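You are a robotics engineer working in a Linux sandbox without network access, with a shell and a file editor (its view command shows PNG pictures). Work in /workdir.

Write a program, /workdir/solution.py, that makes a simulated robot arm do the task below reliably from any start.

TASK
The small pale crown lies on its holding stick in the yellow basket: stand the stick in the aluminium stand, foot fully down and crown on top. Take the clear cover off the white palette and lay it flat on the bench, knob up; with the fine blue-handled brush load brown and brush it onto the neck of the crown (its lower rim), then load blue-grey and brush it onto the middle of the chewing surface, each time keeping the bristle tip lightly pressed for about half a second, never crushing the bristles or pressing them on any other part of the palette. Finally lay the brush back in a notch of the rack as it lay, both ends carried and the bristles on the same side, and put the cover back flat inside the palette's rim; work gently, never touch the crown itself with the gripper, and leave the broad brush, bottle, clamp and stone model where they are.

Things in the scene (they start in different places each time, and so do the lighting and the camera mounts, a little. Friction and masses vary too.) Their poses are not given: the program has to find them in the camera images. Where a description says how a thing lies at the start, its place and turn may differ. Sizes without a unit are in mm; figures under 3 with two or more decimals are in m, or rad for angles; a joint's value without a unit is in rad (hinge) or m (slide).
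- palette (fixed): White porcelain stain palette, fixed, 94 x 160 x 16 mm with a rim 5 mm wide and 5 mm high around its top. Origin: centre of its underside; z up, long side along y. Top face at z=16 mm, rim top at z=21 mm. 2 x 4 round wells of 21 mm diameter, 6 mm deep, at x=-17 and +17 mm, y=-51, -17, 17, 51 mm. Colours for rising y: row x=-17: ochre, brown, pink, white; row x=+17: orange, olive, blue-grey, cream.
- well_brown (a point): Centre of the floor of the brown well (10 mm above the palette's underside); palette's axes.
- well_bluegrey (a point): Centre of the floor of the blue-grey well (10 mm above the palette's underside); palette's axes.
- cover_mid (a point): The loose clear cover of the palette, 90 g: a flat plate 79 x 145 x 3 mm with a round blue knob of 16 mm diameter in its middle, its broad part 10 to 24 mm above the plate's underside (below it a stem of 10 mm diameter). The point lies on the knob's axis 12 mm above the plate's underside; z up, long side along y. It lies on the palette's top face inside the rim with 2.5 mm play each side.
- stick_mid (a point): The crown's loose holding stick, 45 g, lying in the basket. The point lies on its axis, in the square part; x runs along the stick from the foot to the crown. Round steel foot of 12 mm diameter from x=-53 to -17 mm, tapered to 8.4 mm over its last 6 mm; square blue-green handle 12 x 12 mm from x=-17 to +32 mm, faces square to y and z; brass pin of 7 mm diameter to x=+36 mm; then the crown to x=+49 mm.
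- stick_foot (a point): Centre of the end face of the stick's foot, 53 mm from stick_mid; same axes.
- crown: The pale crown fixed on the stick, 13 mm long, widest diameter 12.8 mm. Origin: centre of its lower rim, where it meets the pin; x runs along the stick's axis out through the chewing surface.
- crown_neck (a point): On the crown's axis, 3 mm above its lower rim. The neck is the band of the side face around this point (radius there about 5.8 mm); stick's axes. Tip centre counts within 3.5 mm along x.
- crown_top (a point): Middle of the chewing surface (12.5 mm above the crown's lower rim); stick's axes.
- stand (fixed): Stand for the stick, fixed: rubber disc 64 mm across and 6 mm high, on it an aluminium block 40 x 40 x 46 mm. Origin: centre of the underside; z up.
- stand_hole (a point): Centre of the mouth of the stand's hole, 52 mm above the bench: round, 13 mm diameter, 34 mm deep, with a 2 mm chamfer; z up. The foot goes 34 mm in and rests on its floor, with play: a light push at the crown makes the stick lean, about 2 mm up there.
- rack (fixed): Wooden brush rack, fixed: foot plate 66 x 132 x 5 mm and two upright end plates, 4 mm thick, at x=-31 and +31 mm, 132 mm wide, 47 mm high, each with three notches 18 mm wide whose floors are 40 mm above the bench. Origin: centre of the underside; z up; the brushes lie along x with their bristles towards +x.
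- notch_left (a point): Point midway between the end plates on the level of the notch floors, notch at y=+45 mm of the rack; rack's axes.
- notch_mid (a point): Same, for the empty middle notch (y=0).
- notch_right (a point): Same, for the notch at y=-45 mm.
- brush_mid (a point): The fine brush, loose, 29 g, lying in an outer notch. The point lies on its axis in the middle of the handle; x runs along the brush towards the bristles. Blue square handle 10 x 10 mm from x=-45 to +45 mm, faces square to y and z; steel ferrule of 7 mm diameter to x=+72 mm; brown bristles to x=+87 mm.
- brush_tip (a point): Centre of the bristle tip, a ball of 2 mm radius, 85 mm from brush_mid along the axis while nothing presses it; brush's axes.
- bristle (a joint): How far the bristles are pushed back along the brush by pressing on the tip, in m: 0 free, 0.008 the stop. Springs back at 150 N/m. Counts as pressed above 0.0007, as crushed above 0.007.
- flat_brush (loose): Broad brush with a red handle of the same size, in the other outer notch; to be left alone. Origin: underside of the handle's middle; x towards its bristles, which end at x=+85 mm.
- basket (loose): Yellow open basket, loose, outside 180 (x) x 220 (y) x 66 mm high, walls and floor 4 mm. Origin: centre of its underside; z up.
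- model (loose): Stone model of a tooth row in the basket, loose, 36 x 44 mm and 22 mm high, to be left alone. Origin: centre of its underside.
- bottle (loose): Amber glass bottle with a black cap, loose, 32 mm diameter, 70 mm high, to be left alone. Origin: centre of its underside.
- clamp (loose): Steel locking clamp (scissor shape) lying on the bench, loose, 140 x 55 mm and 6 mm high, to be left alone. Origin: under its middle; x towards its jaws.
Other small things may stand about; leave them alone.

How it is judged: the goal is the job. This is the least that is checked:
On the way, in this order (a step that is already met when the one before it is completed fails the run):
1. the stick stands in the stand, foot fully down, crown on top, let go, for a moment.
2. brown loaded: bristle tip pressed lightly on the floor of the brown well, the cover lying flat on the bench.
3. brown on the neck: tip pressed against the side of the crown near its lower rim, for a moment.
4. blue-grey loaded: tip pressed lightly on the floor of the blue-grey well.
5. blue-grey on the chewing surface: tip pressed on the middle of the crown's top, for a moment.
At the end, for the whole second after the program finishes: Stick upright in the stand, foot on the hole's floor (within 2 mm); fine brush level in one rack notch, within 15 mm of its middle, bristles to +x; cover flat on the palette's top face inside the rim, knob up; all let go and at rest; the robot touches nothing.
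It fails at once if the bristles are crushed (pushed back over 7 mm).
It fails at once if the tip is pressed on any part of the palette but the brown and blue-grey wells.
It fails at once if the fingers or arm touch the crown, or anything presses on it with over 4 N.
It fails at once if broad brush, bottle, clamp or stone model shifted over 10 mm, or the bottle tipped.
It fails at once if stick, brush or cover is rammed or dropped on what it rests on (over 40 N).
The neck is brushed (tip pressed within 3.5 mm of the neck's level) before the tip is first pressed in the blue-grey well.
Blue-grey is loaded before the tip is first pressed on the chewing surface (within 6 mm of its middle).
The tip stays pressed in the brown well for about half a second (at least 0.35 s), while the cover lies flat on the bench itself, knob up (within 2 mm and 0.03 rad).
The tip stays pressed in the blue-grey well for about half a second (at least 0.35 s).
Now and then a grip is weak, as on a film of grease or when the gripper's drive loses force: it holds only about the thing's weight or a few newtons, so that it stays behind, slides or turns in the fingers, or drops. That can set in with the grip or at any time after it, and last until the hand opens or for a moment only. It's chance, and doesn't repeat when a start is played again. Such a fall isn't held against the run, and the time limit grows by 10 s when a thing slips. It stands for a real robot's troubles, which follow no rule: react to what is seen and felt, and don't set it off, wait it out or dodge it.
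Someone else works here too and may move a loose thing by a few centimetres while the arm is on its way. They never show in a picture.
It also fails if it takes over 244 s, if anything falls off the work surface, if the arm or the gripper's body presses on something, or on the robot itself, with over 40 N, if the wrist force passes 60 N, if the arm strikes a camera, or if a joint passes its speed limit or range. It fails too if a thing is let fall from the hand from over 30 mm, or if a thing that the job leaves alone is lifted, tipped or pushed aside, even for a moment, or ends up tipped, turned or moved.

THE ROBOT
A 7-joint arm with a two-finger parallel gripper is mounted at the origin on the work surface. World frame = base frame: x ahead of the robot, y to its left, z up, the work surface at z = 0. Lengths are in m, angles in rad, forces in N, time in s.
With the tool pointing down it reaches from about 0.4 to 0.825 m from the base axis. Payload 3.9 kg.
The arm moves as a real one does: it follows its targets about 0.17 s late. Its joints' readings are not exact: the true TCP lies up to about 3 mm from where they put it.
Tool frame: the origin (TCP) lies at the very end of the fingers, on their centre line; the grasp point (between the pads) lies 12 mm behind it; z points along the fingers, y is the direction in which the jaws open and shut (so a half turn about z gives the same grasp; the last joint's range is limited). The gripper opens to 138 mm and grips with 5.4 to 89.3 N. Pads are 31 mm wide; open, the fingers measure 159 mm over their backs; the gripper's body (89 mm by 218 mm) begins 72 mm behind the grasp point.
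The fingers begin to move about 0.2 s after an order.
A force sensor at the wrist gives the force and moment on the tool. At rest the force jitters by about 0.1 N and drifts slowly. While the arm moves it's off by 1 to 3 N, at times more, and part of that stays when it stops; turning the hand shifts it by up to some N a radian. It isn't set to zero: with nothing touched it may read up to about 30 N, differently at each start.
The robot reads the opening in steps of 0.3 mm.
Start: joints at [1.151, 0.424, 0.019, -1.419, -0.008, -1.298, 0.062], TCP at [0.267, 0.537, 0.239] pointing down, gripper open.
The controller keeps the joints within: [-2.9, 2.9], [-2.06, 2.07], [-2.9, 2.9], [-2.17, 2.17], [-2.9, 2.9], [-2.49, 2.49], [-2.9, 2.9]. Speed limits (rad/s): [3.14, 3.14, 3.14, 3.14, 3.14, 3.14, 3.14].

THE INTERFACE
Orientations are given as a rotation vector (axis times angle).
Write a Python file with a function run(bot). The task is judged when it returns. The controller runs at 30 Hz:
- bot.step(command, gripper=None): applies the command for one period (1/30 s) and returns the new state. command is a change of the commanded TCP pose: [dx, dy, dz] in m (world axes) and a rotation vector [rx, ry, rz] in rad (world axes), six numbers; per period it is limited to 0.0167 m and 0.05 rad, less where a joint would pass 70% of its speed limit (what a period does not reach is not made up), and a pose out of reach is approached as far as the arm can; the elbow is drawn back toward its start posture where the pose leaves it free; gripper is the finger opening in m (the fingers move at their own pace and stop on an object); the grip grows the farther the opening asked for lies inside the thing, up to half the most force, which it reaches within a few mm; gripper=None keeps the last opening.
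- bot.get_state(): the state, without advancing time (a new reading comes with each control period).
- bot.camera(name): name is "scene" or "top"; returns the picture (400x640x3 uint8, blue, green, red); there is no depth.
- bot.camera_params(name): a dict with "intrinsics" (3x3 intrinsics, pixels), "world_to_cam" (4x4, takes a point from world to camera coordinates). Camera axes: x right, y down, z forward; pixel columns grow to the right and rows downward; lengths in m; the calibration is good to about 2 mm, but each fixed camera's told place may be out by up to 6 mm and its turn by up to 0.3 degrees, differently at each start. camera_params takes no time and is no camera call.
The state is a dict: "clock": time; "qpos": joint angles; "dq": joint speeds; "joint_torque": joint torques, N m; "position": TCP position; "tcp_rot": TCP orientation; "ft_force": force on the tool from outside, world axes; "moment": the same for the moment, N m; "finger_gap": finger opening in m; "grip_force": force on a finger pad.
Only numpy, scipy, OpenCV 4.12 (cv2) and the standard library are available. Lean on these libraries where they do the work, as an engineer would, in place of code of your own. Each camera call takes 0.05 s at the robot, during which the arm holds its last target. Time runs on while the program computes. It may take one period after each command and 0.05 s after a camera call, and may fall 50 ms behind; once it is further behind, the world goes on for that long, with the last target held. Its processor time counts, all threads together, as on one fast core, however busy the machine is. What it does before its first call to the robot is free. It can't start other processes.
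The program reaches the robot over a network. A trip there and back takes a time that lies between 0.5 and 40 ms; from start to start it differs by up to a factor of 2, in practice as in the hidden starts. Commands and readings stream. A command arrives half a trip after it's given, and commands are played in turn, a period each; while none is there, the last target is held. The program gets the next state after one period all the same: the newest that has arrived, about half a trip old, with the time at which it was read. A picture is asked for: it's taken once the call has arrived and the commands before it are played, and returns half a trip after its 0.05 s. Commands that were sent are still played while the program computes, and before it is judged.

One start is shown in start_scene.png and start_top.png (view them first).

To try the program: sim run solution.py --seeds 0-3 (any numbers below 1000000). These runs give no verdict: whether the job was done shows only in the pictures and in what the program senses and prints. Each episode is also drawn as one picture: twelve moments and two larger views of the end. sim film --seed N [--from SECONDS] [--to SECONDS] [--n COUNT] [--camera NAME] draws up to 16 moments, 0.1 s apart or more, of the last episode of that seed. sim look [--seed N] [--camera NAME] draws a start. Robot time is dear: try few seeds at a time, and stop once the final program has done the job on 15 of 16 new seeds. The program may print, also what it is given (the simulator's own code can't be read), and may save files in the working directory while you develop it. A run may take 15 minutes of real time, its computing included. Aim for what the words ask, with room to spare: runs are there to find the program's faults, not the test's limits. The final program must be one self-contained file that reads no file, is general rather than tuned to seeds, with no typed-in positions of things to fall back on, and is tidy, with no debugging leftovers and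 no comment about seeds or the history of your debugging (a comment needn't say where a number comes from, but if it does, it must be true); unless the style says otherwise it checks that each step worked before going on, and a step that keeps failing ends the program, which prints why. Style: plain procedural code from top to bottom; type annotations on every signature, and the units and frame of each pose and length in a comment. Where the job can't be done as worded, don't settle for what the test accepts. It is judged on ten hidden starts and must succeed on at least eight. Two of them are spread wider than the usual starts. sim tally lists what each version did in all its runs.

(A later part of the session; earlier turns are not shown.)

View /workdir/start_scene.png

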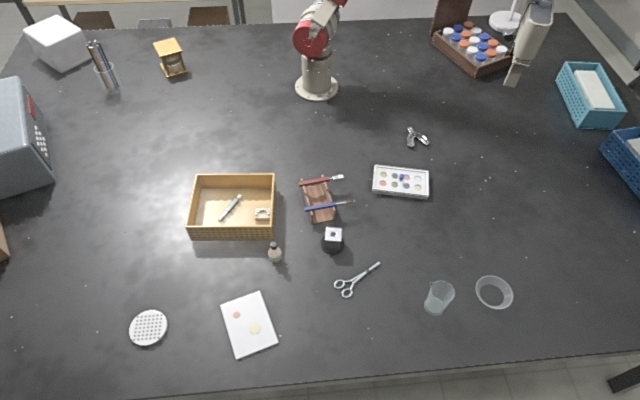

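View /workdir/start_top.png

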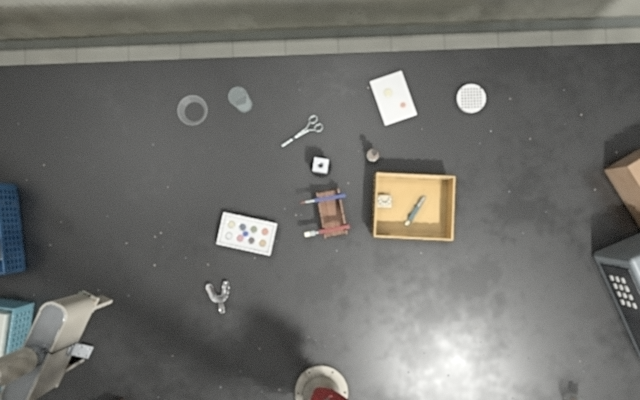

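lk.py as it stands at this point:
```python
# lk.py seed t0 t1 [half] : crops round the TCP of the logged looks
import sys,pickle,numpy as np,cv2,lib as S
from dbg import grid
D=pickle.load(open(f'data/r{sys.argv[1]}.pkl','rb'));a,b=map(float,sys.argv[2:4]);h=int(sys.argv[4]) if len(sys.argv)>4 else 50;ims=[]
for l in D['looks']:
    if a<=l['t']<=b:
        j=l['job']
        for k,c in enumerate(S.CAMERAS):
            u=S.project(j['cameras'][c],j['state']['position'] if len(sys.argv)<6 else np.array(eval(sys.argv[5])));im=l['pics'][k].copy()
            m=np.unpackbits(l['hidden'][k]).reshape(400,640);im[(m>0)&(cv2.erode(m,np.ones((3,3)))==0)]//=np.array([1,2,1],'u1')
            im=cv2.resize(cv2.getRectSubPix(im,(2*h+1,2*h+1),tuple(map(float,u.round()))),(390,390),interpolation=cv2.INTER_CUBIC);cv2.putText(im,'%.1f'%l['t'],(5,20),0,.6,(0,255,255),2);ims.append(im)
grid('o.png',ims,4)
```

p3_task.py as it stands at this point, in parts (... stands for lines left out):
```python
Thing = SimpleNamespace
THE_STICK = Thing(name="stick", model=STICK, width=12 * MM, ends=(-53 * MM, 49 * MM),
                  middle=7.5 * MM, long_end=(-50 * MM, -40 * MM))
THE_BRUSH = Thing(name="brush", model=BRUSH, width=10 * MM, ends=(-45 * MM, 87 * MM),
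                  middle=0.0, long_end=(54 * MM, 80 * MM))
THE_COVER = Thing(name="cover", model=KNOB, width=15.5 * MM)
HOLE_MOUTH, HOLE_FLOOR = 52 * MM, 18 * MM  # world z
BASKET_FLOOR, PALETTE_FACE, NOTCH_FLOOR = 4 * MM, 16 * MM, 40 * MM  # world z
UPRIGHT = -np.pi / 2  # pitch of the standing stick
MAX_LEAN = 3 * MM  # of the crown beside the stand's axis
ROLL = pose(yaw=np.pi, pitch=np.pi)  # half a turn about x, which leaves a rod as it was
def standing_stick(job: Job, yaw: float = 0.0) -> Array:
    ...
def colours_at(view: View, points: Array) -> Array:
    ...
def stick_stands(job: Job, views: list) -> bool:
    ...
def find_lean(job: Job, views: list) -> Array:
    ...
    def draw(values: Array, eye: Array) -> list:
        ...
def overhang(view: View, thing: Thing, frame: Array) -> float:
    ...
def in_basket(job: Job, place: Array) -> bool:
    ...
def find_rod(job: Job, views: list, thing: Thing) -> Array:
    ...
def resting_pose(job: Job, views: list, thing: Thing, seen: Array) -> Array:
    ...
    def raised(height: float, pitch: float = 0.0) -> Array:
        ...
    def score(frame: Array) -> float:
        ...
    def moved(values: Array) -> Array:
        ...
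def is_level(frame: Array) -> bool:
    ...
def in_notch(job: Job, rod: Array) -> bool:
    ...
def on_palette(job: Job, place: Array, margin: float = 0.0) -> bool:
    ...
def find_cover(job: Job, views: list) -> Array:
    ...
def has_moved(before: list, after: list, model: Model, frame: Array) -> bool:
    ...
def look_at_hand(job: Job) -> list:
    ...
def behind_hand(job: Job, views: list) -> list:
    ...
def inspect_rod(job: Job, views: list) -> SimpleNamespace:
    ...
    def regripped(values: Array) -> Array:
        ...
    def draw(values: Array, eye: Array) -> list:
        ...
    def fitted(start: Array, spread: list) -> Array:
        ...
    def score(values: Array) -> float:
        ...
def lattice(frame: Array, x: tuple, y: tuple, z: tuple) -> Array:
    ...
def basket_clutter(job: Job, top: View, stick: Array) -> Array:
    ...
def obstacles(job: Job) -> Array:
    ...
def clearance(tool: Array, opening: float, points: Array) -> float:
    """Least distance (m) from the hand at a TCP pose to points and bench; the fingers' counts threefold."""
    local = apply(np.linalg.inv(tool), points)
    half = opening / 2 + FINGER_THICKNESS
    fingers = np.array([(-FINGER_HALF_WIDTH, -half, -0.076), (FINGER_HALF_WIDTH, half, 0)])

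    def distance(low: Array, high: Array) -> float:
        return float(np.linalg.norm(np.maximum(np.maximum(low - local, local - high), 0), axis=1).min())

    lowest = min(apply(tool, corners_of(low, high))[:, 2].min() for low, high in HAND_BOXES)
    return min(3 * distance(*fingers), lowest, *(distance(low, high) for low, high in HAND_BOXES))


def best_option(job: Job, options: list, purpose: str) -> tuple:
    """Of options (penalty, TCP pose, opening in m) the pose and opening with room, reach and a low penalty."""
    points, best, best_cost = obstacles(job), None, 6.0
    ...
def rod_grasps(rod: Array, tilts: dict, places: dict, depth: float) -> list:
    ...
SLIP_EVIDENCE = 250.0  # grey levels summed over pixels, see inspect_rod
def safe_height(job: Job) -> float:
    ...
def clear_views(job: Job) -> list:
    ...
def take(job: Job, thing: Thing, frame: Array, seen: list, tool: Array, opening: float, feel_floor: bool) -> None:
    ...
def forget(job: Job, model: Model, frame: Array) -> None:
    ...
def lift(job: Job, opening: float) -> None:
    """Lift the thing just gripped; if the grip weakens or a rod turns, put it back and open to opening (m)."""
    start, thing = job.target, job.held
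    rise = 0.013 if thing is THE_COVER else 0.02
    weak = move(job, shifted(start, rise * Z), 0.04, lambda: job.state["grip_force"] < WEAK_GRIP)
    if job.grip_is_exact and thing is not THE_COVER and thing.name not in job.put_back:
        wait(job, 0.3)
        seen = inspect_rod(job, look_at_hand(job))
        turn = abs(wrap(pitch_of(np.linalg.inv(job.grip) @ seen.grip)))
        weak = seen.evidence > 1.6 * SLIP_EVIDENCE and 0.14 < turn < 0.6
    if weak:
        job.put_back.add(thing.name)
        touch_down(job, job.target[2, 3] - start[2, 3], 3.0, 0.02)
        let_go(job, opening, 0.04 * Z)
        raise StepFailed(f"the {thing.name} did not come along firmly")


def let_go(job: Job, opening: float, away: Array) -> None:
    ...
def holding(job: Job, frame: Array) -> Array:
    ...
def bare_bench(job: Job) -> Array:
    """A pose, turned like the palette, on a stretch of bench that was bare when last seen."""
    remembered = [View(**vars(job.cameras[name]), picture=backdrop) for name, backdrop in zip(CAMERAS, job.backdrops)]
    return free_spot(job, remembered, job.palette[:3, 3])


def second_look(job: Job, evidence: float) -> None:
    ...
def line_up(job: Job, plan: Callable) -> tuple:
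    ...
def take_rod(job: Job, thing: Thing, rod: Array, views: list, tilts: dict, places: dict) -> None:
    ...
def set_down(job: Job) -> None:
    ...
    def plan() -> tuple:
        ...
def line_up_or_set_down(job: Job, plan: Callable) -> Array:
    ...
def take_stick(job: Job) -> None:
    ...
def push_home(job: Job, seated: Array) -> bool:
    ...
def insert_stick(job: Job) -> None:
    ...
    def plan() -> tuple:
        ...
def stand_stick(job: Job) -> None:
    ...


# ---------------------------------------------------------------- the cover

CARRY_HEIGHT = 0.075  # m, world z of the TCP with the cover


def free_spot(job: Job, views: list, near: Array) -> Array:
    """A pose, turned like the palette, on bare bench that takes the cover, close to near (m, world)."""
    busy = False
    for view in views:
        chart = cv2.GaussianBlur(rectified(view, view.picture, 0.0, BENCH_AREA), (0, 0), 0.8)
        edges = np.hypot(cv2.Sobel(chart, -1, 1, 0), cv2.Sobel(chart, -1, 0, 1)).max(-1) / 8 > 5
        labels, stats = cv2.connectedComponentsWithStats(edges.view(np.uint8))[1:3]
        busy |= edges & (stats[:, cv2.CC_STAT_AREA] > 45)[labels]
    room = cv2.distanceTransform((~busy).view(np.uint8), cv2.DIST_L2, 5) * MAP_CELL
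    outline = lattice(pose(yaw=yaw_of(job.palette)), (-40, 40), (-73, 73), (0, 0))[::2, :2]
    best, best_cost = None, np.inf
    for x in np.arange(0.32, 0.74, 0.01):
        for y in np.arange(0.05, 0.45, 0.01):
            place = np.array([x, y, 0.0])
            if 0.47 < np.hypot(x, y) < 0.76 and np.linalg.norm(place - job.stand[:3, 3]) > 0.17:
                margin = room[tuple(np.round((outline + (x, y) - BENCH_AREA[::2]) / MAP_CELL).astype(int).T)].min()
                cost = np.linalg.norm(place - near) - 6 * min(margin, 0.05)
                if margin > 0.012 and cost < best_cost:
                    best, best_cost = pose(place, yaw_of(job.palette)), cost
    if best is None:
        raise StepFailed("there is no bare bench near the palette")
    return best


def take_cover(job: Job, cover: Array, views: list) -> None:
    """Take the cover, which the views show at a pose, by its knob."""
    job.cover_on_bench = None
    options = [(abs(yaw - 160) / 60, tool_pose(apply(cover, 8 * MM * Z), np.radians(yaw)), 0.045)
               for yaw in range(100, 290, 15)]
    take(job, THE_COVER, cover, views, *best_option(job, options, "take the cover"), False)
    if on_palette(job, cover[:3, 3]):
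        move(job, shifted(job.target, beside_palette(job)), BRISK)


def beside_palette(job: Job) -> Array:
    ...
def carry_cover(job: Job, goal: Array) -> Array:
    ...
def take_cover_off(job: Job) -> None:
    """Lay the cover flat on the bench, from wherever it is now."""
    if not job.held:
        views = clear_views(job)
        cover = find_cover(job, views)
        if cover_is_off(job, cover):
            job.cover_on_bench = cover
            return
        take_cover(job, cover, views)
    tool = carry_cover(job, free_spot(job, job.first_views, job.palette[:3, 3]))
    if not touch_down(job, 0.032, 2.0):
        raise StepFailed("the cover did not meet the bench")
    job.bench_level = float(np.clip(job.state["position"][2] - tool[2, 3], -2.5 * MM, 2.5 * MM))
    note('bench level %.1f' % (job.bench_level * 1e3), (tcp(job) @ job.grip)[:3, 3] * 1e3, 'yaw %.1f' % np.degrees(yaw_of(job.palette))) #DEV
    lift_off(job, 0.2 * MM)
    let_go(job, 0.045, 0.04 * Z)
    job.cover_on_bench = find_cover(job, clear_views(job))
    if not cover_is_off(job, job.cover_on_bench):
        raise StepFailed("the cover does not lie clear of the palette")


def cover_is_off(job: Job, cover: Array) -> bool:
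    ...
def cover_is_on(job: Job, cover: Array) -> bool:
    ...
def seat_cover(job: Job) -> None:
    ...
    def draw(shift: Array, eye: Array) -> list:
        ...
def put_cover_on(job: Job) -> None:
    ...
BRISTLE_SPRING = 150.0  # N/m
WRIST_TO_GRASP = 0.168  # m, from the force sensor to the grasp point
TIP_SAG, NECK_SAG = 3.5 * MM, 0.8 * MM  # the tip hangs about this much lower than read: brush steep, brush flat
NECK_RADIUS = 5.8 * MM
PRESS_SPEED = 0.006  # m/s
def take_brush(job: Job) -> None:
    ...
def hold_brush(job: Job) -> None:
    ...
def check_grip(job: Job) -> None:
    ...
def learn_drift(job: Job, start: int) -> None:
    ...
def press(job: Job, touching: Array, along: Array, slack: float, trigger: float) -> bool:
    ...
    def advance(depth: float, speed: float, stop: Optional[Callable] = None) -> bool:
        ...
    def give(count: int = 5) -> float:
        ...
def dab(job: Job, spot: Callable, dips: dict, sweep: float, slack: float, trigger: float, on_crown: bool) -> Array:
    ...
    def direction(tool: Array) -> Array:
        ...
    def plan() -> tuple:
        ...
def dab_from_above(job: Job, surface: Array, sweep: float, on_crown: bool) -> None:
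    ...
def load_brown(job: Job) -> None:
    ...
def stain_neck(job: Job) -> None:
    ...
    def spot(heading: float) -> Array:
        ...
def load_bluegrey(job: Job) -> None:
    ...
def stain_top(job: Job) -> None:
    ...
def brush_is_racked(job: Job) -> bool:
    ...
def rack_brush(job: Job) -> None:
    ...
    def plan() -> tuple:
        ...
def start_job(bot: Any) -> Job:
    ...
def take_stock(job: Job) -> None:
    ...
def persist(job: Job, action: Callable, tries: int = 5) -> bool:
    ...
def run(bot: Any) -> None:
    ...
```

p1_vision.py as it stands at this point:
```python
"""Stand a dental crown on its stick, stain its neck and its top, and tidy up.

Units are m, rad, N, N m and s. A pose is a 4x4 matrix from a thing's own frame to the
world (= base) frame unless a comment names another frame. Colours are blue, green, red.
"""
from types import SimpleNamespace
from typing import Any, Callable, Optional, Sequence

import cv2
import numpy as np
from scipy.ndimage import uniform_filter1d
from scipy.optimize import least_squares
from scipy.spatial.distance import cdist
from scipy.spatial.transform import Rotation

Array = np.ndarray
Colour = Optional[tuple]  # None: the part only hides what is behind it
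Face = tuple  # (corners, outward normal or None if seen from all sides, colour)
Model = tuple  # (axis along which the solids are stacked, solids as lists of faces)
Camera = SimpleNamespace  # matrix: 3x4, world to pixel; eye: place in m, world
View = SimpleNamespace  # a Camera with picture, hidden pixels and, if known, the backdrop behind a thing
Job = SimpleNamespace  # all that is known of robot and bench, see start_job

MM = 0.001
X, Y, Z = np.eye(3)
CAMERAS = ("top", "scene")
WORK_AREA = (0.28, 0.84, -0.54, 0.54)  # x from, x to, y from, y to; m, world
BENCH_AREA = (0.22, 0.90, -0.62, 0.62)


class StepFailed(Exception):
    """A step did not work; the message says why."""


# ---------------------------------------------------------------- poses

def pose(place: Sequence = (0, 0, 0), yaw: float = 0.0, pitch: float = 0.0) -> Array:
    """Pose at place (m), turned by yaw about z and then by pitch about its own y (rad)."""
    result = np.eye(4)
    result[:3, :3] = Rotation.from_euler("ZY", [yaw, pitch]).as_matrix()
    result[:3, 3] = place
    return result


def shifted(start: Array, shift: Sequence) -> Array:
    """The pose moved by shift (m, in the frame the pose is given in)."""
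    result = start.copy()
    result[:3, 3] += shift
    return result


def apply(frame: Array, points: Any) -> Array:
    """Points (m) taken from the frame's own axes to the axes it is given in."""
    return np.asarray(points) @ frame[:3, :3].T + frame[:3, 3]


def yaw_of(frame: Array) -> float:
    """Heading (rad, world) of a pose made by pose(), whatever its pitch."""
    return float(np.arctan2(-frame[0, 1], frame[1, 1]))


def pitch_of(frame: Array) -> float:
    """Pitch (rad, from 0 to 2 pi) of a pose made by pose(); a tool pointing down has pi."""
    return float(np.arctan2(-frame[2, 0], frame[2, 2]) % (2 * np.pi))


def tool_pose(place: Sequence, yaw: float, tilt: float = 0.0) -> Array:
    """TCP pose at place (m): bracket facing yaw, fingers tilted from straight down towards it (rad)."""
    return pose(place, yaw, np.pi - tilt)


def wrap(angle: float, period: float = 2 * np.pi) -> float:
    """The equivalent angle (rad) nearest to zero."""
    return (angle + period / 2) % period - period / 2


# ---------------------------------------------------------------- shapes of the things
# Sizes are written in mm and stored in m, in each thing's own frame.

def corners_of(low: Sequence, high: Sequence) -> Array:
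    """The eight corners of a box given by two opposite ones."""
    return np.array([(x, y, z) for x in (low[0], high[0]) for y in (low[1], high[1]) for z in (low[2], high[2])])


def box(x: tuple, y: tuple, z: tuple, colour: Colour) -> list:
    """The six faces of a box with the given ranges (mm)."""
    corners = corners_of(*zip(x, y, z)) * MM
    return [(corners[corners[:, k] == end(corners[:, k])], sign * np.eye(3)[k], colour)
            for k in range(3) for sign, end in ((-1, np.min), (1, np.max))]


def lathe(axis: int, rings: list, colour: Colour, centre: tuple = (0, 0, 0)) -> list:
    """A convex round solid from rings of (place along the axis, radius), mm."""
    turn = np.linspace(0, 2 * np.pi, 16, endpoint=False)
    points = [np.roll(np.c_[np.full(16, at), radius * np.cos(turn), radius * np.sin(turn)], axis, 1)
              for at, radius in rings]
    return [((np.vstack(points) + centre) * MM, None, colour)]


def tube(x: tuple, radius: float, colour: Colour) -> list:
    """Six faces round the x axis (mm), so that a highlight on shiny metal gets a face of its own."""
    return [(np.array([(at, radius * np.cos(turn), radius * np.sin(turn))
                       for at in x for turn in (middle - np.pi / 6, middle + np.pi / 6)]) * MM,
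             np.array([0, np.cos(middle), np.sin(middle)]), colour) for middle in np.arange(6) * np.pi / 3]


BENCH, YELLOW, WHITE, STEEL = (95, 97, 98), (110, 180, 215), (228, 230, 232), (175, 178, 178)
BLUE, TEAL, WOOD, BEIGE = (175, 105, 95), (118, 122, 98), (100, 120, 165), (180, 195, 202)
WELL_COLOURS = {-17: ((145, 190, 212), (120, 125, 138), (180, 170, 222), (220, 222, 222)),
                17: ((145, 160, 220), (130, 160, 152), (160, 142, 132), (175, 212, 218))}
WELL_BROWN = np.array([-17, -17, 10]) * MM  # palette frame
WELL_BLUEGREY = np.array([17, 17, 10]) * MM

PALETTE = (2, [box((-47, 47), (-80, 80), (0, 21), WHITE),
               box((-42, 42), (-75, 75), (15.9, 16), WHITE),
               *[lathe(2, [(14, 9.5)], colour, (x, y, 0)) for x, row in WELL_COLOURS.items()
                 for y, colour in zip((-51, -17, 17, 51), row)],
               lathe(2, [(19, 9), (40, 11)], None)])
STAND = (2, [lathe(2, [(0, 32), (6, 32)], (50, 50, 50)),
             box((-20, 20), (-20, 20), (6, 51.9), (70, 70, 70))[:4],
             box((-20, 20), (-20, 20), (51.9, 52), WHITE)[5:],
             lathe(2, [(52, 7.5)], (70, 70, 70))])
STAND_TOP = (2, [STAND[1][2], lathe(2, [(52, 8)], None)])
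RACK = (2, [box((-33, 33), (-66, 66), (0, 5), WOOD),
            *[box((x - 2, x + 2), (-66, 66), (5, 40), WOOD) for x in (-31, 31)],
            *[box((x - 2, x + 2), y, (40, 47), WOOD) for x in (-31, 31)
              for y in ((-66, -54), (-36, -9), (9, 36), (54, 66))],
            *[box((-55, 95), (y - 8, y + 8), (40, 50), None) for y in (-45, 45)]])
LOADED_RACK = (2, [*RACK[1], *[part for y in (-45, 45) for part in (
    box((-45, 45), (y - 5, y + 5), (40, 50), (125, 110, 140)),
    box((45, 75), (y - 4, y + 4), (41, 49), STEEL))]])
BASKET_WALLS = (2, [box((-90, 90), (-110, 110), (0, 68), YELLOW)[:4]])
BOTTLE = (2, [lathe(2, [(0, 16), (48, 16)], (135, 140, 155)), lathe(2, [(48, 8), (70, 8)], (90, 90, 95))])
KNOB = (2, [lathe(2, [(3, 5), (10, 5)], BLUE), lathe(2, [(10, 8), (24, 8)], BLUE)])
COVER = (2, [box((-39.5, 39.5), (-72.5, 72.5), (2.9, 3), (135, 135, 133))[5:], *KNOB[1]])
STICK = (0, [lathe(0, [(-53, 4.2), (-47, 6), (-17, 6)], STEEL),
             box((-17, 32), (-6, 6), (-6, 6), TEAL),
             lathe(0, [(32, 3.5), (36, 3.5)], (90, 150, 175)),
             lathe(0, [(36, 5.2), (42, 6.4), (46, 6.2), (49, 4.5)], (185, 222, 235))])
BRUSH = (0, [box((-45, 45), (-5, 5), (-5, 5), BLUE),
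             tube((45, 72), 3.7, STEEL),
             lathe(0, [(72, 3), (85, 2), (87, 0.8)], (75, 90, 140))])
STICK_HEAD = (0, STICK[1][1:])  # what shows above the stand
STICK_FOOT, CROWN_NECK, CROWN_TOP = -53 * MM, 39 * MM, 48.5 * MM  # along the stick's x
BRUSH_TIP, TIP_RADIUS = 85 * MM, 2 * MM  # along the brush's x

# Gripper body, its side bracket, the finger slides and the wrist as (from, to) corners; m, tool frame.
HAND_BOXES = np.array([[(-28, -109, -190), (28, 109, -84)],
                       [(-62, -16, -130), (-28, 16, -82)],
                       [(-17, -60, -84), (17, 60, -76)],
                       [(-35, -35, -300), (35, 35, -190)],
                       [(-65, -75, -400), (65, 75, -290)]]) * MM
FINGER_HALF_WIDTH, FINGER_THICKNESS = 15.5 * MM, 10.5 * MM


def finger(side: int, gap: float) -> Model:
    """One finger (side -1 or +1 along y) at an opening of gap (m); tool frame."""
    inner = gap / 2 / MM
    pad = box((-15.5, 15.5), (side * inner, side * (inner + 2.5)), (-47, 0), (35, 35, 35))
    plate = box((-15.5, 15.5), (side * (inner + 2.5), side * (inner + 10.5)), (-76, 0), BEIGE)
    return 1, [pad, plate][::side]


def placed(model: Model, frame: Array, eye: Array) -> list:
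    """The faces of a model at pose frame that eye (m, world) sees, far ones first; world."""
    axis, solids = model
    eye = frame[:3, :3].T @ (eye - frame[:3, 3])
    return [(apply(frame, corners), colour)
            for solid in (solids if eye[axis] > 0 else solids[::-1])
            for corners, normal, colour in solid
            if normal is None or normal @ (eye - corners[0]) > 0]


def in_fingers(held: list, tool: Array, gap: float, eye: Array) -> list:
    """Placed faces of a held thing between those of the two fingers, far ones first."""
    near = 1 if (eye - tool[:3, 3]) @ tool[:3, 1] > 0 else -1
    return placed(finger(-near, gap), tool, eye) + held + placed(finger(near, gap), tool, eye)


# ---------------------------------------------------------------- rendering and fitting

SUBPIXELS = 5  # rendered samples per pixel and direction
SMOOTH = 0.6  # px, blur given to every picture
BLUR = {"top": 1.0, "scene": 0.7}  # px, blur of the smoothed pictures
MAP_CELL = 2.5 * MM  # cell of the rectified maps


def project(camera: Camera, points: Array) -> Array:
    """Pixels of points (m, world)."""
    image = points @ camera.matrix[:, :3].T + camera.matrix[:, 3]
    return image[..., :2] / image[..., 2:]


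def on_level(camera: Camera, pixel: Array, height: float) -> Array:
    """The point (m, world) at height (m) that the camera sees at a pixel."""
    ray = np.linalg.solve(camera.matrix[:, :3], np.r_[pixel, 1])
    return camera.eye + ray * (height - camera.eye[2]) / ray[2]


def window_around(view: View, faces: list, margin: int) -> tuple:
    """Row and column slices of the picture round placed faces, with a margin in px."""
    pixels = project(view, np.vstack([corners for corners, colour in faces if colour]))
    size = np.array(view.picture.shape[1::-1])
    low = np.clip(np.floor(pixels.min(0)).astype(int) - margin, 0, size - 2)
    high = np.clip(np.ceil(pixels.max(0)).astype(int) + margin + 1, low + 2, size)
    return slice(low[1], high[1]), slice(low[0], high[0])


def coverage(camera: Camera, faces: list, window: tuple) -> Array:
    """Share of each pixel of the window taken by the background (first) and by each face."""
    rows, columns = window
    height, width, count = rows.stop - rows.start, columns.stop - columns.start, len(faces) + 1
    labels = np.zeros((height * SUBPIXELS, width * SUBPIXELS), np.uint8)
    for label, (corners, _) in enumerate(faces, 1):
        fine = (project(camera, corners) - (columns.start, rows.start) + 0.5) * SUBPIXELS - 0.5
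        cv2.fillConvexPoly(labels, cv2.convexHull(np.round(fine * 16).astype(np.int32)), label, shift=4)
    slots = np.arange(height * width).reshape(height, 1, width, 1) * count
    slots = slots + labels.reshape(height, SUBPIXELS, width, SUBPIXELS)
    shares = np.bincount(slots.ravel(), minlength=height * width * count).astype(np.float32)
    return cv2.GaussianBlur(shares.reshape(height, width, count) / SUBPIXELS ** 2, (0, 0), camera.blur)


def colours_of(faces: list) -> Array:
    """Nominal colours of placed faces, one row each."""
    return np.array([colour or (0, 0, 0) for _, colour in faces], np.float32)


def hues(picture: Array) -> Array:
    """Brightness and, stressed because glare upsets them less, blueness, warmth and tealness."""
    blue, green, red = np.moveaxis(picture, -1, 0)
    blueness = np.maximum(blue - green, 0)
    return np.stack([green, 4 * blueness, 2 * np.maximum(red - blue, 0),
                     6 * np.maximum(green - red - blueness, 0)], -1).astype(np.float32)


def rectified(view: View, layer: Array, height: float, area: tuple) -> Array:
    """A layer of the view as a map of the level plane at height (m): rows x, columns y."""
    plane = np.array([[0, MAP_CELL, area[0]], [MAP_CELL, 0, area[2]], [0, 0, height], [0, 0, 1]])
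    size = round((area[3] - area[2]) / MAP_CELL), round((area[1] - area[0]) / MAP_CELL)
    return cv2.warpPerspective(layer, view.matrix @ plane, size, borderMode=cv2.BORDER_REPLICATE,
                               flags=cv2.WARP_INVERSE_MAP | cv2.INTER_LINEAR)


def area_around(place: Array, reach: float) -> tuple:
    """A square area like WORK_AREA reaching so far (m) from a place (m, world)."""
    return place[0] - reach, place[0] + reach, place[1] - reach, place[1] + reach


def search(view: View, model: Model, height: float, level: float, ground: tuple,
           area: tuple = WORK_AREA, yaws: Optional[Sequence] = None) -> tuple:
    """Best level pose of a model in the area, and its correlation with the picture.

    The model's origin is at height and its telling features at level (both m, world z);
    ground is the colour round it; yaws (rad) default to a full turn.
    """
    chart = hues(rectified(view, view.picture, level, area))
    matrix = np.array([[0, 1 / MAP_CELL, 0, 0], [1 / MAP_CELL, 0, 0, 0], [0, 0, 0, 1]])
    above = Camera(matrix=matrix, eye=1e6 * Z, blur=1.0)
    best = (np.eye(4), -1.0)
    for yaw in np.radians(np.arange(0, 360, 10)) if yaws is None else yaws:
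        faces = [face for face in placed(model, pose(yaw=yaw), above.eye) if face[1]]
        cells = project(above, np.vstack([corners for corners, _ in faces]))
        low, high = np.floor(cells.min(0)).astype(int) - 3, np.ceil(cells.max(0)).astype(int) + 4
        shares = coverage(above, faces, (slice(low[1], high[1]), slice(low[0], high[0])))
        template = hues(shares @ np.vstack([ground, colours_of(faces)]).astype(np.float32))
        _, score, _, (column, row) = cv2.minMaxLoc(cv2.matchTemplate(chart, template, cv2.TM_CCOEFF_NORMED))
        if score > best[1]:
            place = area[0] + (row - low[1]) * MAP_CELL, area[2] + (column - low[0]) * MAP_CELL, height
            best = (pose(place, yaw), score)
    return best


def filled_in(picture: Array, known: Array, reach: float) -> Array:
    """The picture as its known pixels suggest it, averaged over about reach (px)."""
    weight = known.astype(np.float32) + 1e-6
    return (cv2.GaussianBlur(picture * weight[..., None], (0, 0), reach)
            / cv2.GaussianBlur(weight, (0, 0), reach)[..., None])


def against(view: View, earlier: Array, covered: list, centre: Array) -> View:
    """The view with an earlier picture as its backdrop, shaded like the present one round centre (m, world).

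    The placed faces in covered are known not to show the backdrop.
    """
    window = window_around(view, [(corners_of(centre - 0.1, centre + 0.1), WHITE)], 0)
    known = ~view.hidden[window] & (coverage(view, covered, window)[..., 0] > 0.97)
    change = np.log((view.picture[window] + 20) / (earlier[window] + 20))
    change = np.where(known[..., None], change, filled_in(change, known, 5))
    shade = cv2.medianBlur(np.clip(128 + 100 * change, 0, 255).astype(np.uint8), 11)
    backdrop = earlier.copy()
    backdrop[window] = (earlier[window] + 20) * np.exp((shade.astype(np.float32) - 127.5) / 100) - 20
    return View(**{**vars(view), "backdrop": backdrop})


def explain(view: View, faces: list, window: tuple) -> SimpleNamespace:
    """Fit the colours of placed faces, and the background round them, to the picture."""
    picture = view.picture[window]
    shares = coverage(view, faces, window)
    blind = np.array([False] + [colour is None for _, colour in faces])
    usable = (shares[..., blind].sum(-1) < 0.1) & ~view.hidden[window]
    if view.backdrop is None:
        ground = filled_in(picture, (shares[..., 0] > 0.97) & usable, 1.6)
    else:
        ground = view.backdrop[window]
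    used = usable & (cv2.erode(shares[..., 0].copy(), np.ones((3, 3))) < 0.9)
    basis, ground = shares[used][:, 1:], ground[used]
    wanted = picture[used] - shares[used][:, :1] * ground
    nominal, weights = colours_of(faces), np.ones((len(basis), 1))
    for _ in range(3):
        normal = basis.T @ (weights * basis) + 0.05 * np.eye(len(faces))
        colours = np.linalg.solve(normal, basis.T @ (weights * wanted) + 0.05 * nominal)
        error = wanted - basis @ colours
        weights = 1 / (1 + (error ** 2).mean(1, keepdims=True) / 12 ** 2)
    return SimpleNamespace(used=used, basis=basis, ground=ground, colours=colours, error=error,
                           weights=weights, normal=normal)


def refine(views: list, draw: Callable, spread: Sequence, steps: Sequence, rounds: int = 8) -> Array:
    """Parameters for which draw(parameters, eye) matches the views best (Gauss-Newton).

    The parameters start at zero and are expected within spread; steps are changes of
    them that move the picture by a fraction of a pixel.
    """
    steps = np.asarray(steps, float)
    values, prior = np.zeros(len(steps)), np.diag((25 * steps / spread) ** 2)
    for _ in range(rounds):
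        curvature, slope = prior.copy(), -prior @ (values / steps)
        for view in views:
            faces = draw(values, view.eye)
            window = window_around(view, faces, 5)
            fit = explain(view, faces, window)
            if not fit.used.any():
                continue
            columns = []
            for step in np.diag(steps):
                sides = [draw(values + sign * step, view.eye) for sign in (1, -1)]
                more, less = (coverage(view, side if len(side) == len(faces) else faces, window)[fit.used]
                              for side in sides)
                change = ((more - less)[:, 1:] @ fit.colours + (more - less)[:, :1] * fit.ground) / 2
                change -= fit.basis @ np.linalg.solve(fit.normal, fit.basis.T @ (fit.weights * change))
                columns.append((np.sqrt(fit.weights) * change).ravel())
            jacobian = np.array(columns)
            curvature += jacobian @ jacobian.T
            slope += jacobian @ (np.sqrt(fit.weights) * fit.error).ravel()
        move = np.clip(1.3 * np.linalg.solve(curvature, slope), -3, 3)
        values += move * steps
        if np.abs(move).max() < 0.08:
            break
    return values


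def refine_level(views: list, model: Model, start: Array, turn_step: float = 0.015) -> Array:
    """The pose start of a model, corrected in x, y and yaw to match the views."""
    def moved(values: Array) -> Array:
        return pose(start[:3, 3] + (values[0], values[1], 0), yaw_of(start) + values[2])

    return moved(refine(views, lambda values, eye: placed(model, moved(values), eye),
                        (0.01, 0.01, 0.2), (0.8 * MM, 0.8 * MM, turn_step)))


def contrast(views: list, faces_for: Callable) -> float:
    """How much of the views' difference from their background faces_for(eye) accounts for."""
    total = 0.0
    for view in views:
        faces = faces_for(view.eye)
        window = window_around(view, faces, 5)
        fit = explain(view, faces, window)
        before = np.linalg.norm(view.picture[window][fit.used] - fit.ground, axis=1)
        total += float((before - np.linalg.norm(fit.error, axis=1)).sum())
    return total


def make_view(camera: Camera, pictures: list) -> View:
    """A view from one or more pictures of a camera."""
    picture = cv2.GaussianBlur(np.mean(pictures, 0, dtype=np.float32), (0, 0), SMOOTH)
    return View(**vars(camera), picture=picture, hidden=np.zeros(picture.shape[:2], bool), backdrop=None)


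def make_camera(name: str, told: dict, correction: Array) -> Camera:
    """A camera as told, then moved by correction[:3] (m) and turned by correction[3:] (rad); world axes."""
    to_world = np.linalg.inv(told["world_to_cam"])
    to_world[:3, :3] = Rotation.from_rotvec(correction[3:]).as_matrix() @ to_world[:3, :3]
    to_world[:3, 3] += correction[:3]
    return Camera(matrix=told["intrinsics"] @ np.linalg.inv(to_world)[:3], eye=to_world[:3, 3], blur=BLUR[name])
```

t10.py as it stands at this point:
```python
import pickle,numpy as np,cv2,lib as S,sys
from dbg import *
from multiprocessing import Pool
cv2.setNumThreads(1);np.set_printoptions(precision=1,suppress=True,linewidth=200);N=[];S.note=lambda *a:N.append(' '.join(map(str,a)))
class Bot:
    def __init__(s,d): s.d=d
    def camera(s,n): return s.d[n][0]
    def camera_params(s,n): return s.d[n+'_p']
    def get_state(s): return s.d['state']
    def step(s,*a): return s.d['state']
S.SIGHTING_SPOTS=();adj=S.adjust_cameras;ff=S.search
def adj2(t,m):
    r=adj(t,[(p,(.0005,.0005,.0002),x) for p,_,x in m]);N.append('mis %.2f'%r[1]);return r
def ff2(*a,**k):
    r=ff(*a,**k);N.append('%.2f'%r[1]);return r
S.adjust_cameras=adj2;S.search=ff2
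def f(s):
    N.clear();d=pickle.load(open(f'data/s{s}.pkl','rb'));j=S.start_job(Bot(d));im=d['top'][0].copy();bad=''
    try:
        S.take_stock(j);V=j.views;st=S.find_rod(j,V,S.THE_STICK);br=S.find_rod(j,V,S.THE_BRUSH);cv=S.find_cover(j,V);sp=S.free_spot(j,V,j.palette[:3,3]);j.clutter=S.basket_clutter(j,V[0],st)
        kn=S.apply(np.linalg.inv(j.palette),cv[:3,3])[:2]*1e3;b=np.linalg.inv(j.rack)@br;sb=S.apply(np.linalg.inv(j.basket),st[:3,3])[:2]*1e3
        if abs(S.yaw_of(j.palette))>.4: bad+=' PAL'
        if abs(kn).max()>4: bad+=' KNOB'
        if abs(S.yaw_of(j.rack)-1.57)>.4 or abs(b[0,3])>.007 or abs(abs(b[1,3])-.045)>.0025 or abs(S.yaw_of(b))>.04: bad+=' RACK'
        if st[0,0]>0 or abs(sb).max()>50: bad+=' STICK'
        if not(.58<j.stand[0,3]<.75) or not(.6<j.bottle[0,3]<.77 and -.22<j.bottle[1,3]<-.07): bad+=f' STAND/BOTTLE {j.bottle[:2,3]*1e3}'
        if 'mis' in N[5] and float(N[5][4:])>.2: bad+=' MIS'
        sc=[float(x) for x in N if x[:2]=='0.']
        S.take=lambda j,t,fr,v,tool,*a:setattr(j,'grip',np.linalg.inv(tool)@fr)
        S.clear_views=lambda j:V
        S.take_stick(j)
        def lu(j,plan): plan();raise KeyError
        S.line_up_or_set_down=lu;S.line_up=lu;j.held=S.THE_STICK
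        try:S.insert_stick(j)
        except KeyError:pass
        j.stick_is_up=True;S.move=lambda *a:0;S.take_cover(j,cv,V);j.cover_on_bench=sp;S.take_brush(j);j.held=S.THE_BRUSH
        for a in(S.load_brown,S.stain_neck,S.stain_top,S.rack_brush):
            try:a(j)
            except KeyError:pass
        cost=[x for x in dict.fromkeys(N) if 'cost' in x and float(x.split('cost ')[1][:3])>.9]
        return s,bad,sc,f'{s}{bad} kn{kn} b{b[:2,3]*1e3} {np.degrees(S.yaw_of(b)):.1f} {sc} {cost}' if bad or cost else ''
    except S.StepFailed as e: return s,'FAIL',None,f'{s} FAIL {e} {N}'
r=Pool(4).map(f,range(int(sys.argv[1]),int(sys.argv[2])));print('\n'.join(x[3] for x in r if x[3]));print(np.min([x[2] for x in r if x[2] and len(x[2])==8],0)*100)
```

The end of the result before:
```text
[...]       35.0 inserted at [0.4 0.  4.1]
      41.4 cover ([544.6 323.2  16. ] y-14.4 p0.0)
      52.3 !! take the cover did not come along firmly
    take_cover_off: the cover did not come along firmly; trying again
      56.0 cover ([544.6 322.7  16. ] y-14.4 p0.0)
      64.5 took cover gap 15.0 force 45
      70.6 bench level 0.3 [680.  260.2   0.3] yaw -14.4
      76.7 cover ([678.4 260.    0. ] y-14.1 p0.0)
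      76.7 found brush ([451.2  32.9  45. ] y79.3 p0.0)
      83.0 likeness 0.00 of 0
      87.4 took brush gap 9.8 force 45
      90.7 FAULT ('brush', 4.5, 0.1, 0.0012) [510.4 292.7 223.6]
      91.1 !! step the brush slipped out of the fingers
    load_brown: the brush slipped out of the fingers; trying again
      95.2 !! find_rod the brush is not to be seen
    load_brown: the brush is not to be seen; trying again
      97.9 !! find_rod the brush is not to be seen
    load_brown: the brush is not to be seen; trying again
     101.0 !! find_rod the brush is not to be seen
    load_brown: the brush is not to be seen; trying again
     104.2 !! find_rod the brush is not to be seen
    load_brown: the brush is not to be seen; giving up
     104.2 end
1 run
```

```bash
cd /workdir && python3 lk.py 15 20 46 36; cp o.png o1.png; python3 lk.py 18 94 96 90 "(0.52,0.3,0)"; python3 - <<'P'
import pickle,numpy as np
D=pickle.load(open('data/r15.pkl','rb'));L=D['steps']
for l in L:
    if 22.5<l['clock']<26.5 and round(l['clock']*30)%6==0: print('%.1f'%l['clock'],(np.array(l['position'])*1e3).round(1),'%.1f %.1f'%(l['finger_gap']*1e3,l['grip_force']))
P
ls data/*16*; sim film --seed 16 --from 50 --to 55 --n 4
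```

View /workdir/o1.png

View /workdir/o.png

```text
22.6 [ 512.6 -354.7    8.4] 35.3 3.5
22.8 [ 514.4 -354.8    8.5] 24.5 3.1
23.0 [ 514.8 -355.3    8.5] 12.4 3.4
23.2 [ 514.8 -355.3    8.5] 11.8 47.6
23.4 [ 514.8 -355.3    8.5] 11.8 46.9
23.6 [ 511.9 -354.9   11.1] 11.8 44.6
23.8 [ 509.8 -354.3   18.5] 11.8 44.6
24.0 [ 510.5 -354.4   25.7] 11.8 44.6
24.2 [ 512.4 -354.5   28.2] 11.8 44.6
25.0 [ 513.2 -355.1   28.8] 11.8 44.6
25.2 [ 515.2 -356.1   29.2] 11.8 44.6
25.4 [ 516.9 -356.9   26.3] 11.8 44.6
25.6 [ 514.8 -356.    19.5] 11.8 44.6
25.8 [ 513.7 -355.5   14.2] 11.8 44.6
26.0 [ 513.3 -355.2   10.2] 11.8 44.6
26.2 [ 513.3 -355.2    9.1] 11.8 44.6
26.4 [ 513.2 -355.2    8.9] 11.8 44.6
data/last_16.log
data/log16.txt
data/s116.pkl
data/s16.pkl
picture: /workdir/pics/part_0_16.png
```

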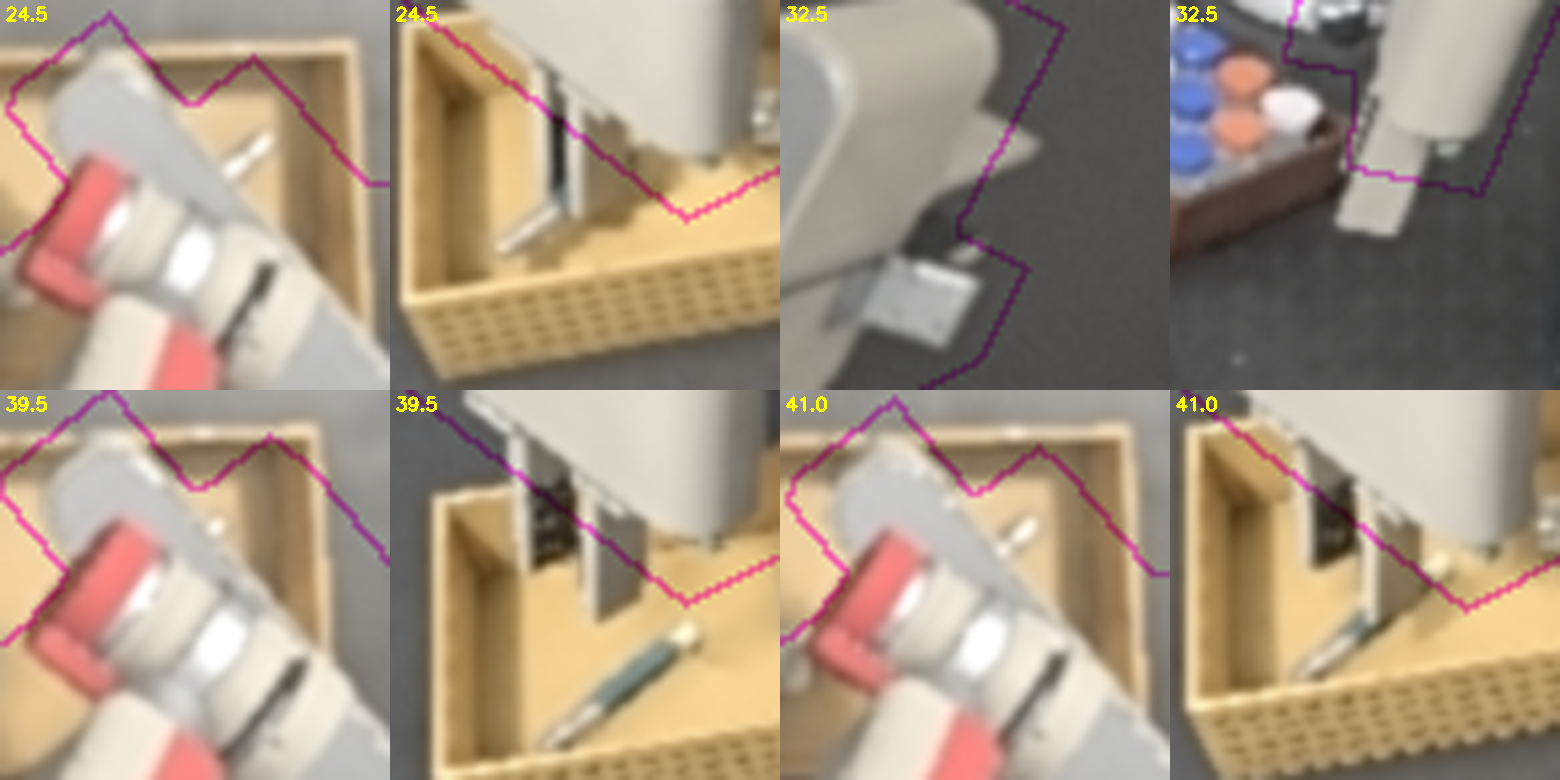

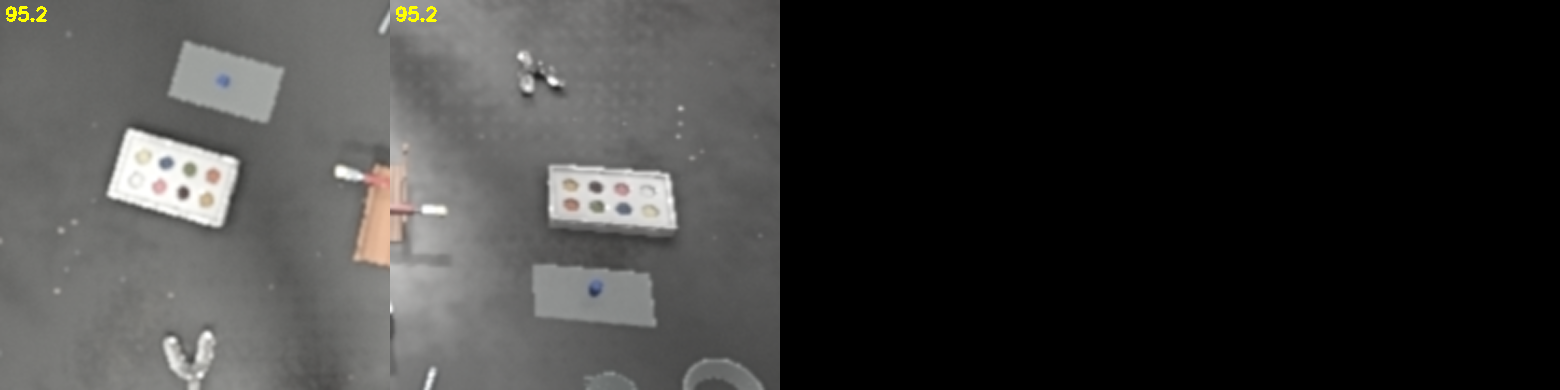

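```bash
cd /workdir && python3 - <<'P'
import pickle,numpy as np,cv2
D=pickle.load(open('data/r18.pkl','rb'));l=D['looks'][-1]
cv2.imwrite('o.png',cv2.resize(np.vstack(l['pics']),None,fx=1.5,fy=1.5))
P
```

View /workdir/o.png

View /workdir/pics/part_0_16.png

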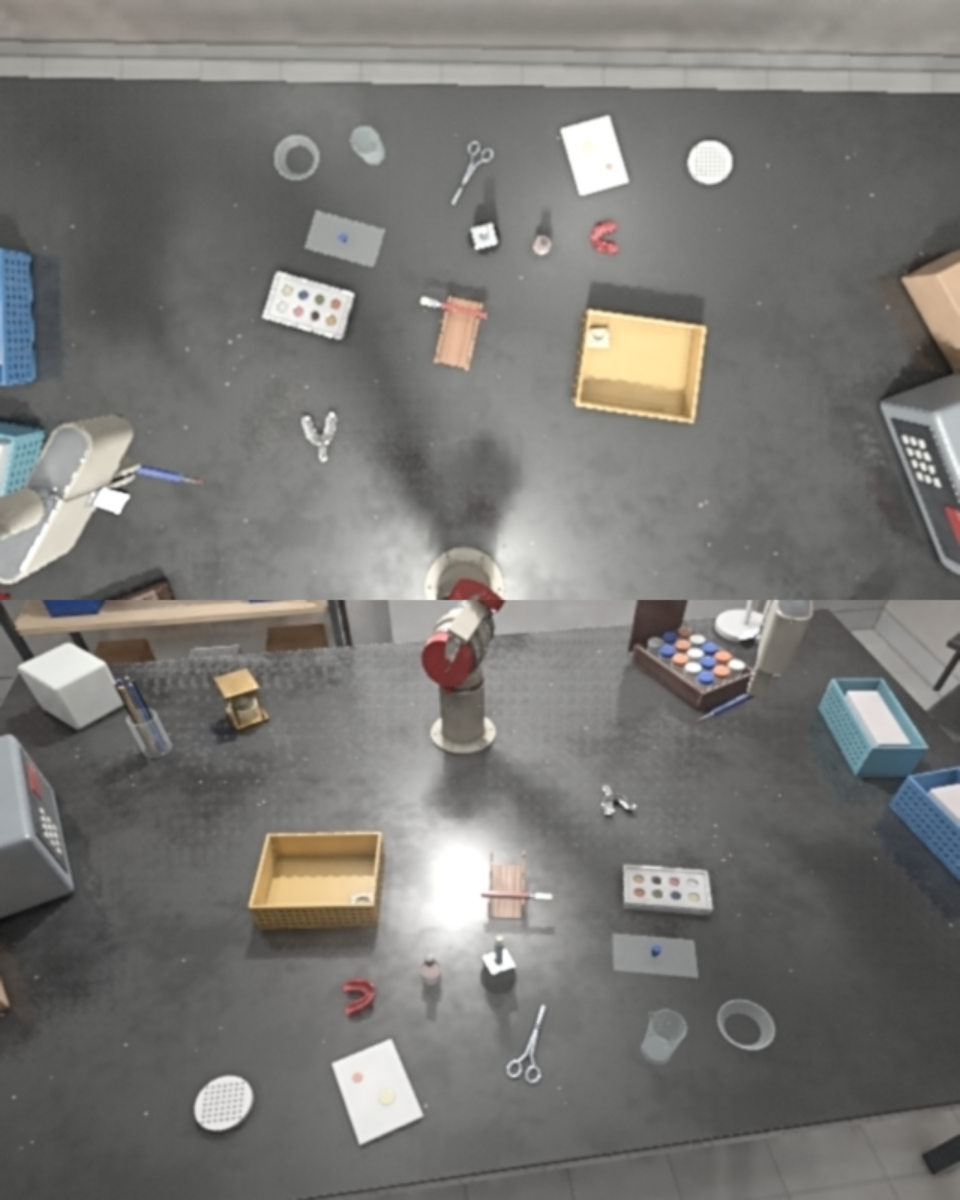

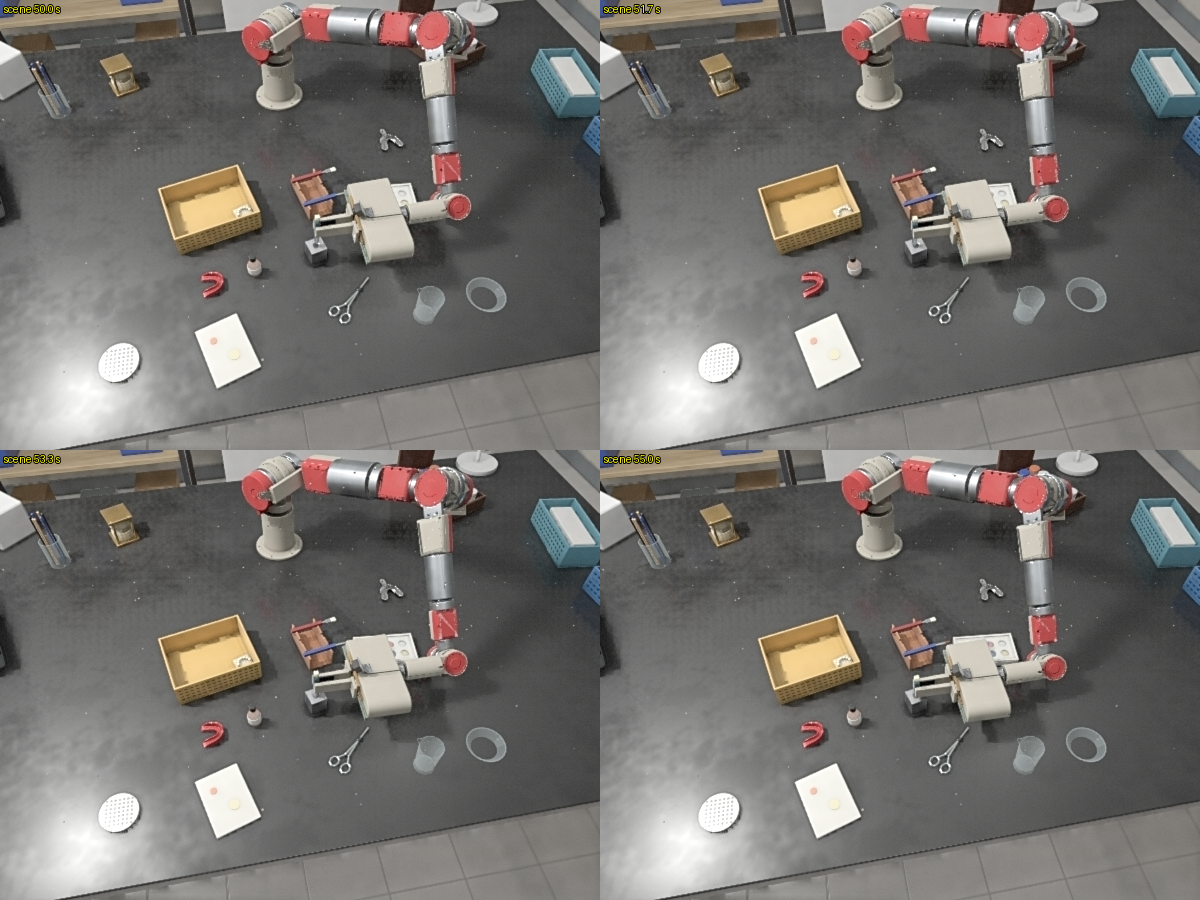

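```bash
cd /workdir && python3 - <<'P'
s=open('p3_task.py').read()
def rep(a,b):
    global s
    assert s.count(a)==1,a
    s=s.replace(a,b)
rep('''    lowest = min(apply(tool, corners_of(low, high))[:, 2].min() for low, high in HAND_BOXES)
''','''    lowest = min(apply(tool, -LINKS[7])[2] - WRIST_HEADROOM,
                 *(apply(tool, corners_of(low, high))[:, 2].min() for low, high in HAND_BOXES))
''')
rep('''        turn = abs(wrap(pitch_of(np.linalg.inv(job.grip) @ seen.grip)))
        weak = seen.evidence > 1.6 * SLIP_EVIDENCE and 0.14 < turn < 0.6
''','''        slide, turn = np.linalg.norm(difference(seen.grip, job.grip).reshape(2, 3), axis=1)
        weak = seen.evidence > 1.6 * SLIP_EVIDENCE and slide < 10 * MM and 0.14 < turn < 0.6
''')
i=s.index("def free_spot"); j=s.index("def take_cover(")
s=s[:i]+'''def free_spot(job: Job, views: list) -> Array:
    """A pose near the palette and turned like it, on bench that the views show bare enough for the cover."""
    busy = False
    for view in views:
        chart = cv2.GaussianBlur(rectified(view, view.picture, 0.0, BENCH_AREA), (0, 0), 0.8)
        edges = np.hypot(cv2.Sobel(chart, -1, 1, 0), cv2.Sobel(chart, -1, 0, 1)).max(-1) / 8 > 5
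        labels, stats = cv2.connectedComponentsWithStats(edges.view(np.uint8))[1:3]
        busy |= edges & (stats[:, cv2.CC_STAT_AREA] > 45)[labels]
    room = cv2.distanceTransform((~busy).view(np.uint8), cv2.DIST_L2, 5) * MAP_CELL
    outline = lattice(pose(yaw=yaw_of(job.palette)), (-40, 40), (-73, 73), (0, 0))[::2, :2]
    best, best_cost = None, np.inf
    for x in np.arange(WORK_AREA[0] + 0.04, WORK_AREA[1] - 0.1, 0.01):
        for y in np.arange(WORK_AREA[2] + 0.09, WORK_AREA[3] - 0.09, 0.01):
            way, from_stand = (np.hypot(x - thing[0, 3], y - thing[1, 3]) for thing in (job.palette, job.stand))
            if way < 0.26 and from_stand > 0.17 and 0.47 < np.hypot(x, y) < 0.76:
                margin = room[tuple(np.round((outline + (x, y) - BENCH_AREA[::2]) / MAP_CELL).astype(int).T)].min()
                cost = way - 6 * min(margin, 0.05)
                if margin > 0.012 and cost < best_cost:
                    best, best_cost = pose((x, y, 0), yaw_of(job.palette)), cost
    if best is None:
        raise StepFailed("there is no bare bench near the palette")
    return best


'''+s[j:]
rep("free_spot(job, remembered, job.palette[:3, 3])","free_spot(job, remembered)")
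rep("free_spot(job, job.first_views, job.palette[:3, 3])","free_spot(job, job.first_views)")
open('p3_task.py','w').write(s)
s=open('p1_vision.py').read()
rep('''FINGER_HALF_WIDTH, FINGER''','''WRIST_HEADROOM = 0.095  # m, least height of the wrist's centre over the bench
FINGER_HALF_WIDTH, FINGER''')
open('p1_vision.py','w').write(s)
P
cat p1_vision.py p2_arm.py p3_task.py > lib.py; sed -i 's/S.free_spot(j,V,j.palette\[:3,3\])/S.free_spot(j,V)/; s/S.take=lambda j,t,fr,v,tool,\*a:setattr(j,.grip.,np.linalg.inv(tool)@fr)/S.take=lambda j,t,fr,v,tool,*a:(setattr(j,"grip",np.linalg.inv(tool)@fr),setattr(j,"grip_is_exact",True))/' t10.py; OMP_NUM_THREADS=1 python3 t10.py 0 120 | grep -v RACK | cut -c1-20,95-430
```

```text
9 kn[0.4 0.9] b[ -1.rush cost 1.1 yaw -82 tilt -15 open 36 clear 19 margin 0.42']
29 kn[-0.7 -1.8] b[ he brush cost 2.4 yaw -98 tilt 8 open 36 clear 9 margin 0.37']
30 kn[1.5 2.5] b[ -3brush cost 1.1 yaw -84 tilt -15 open 36 clear 18 margin 0.37']
33 kn[ 0.1 -0.2] b[ he brush cost 1.2 yaw 96 tilt 58 open 36 clear 10 margin 0.67']
37 kn[-1.   0.8] b[ brush cost 1.5 yaw -97 tilt 0 open 36 clear 12 margin 0.30']
39 kn[0.9 1.8] b[  1brush cost 1.5 yaw -92 tilt 0 open 36 clear 15 margin 0.38']
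45 kn[-0.1  0.6] b[ e brush cost 1.9 yaw 88 tilt 58 open 36 clear 8 margin 0.49']
72 kn[ 2.2 -2. ] b[  brush cost 1.6 yaw -89 tilt 0 open 36 clear 12 margin 0.49']
102 kn[1.8 0.7] b[  rush cost 1.3 yaw -78 tilt -7 open 36 clear 12 margin 0.57']
118 kn[-1.3 -2.5] b[e brush cost 1.6 yaw -88 tilt 0 open 36 clear 14 margin 0.33']
[77. 62. 84. 66. 50.
```

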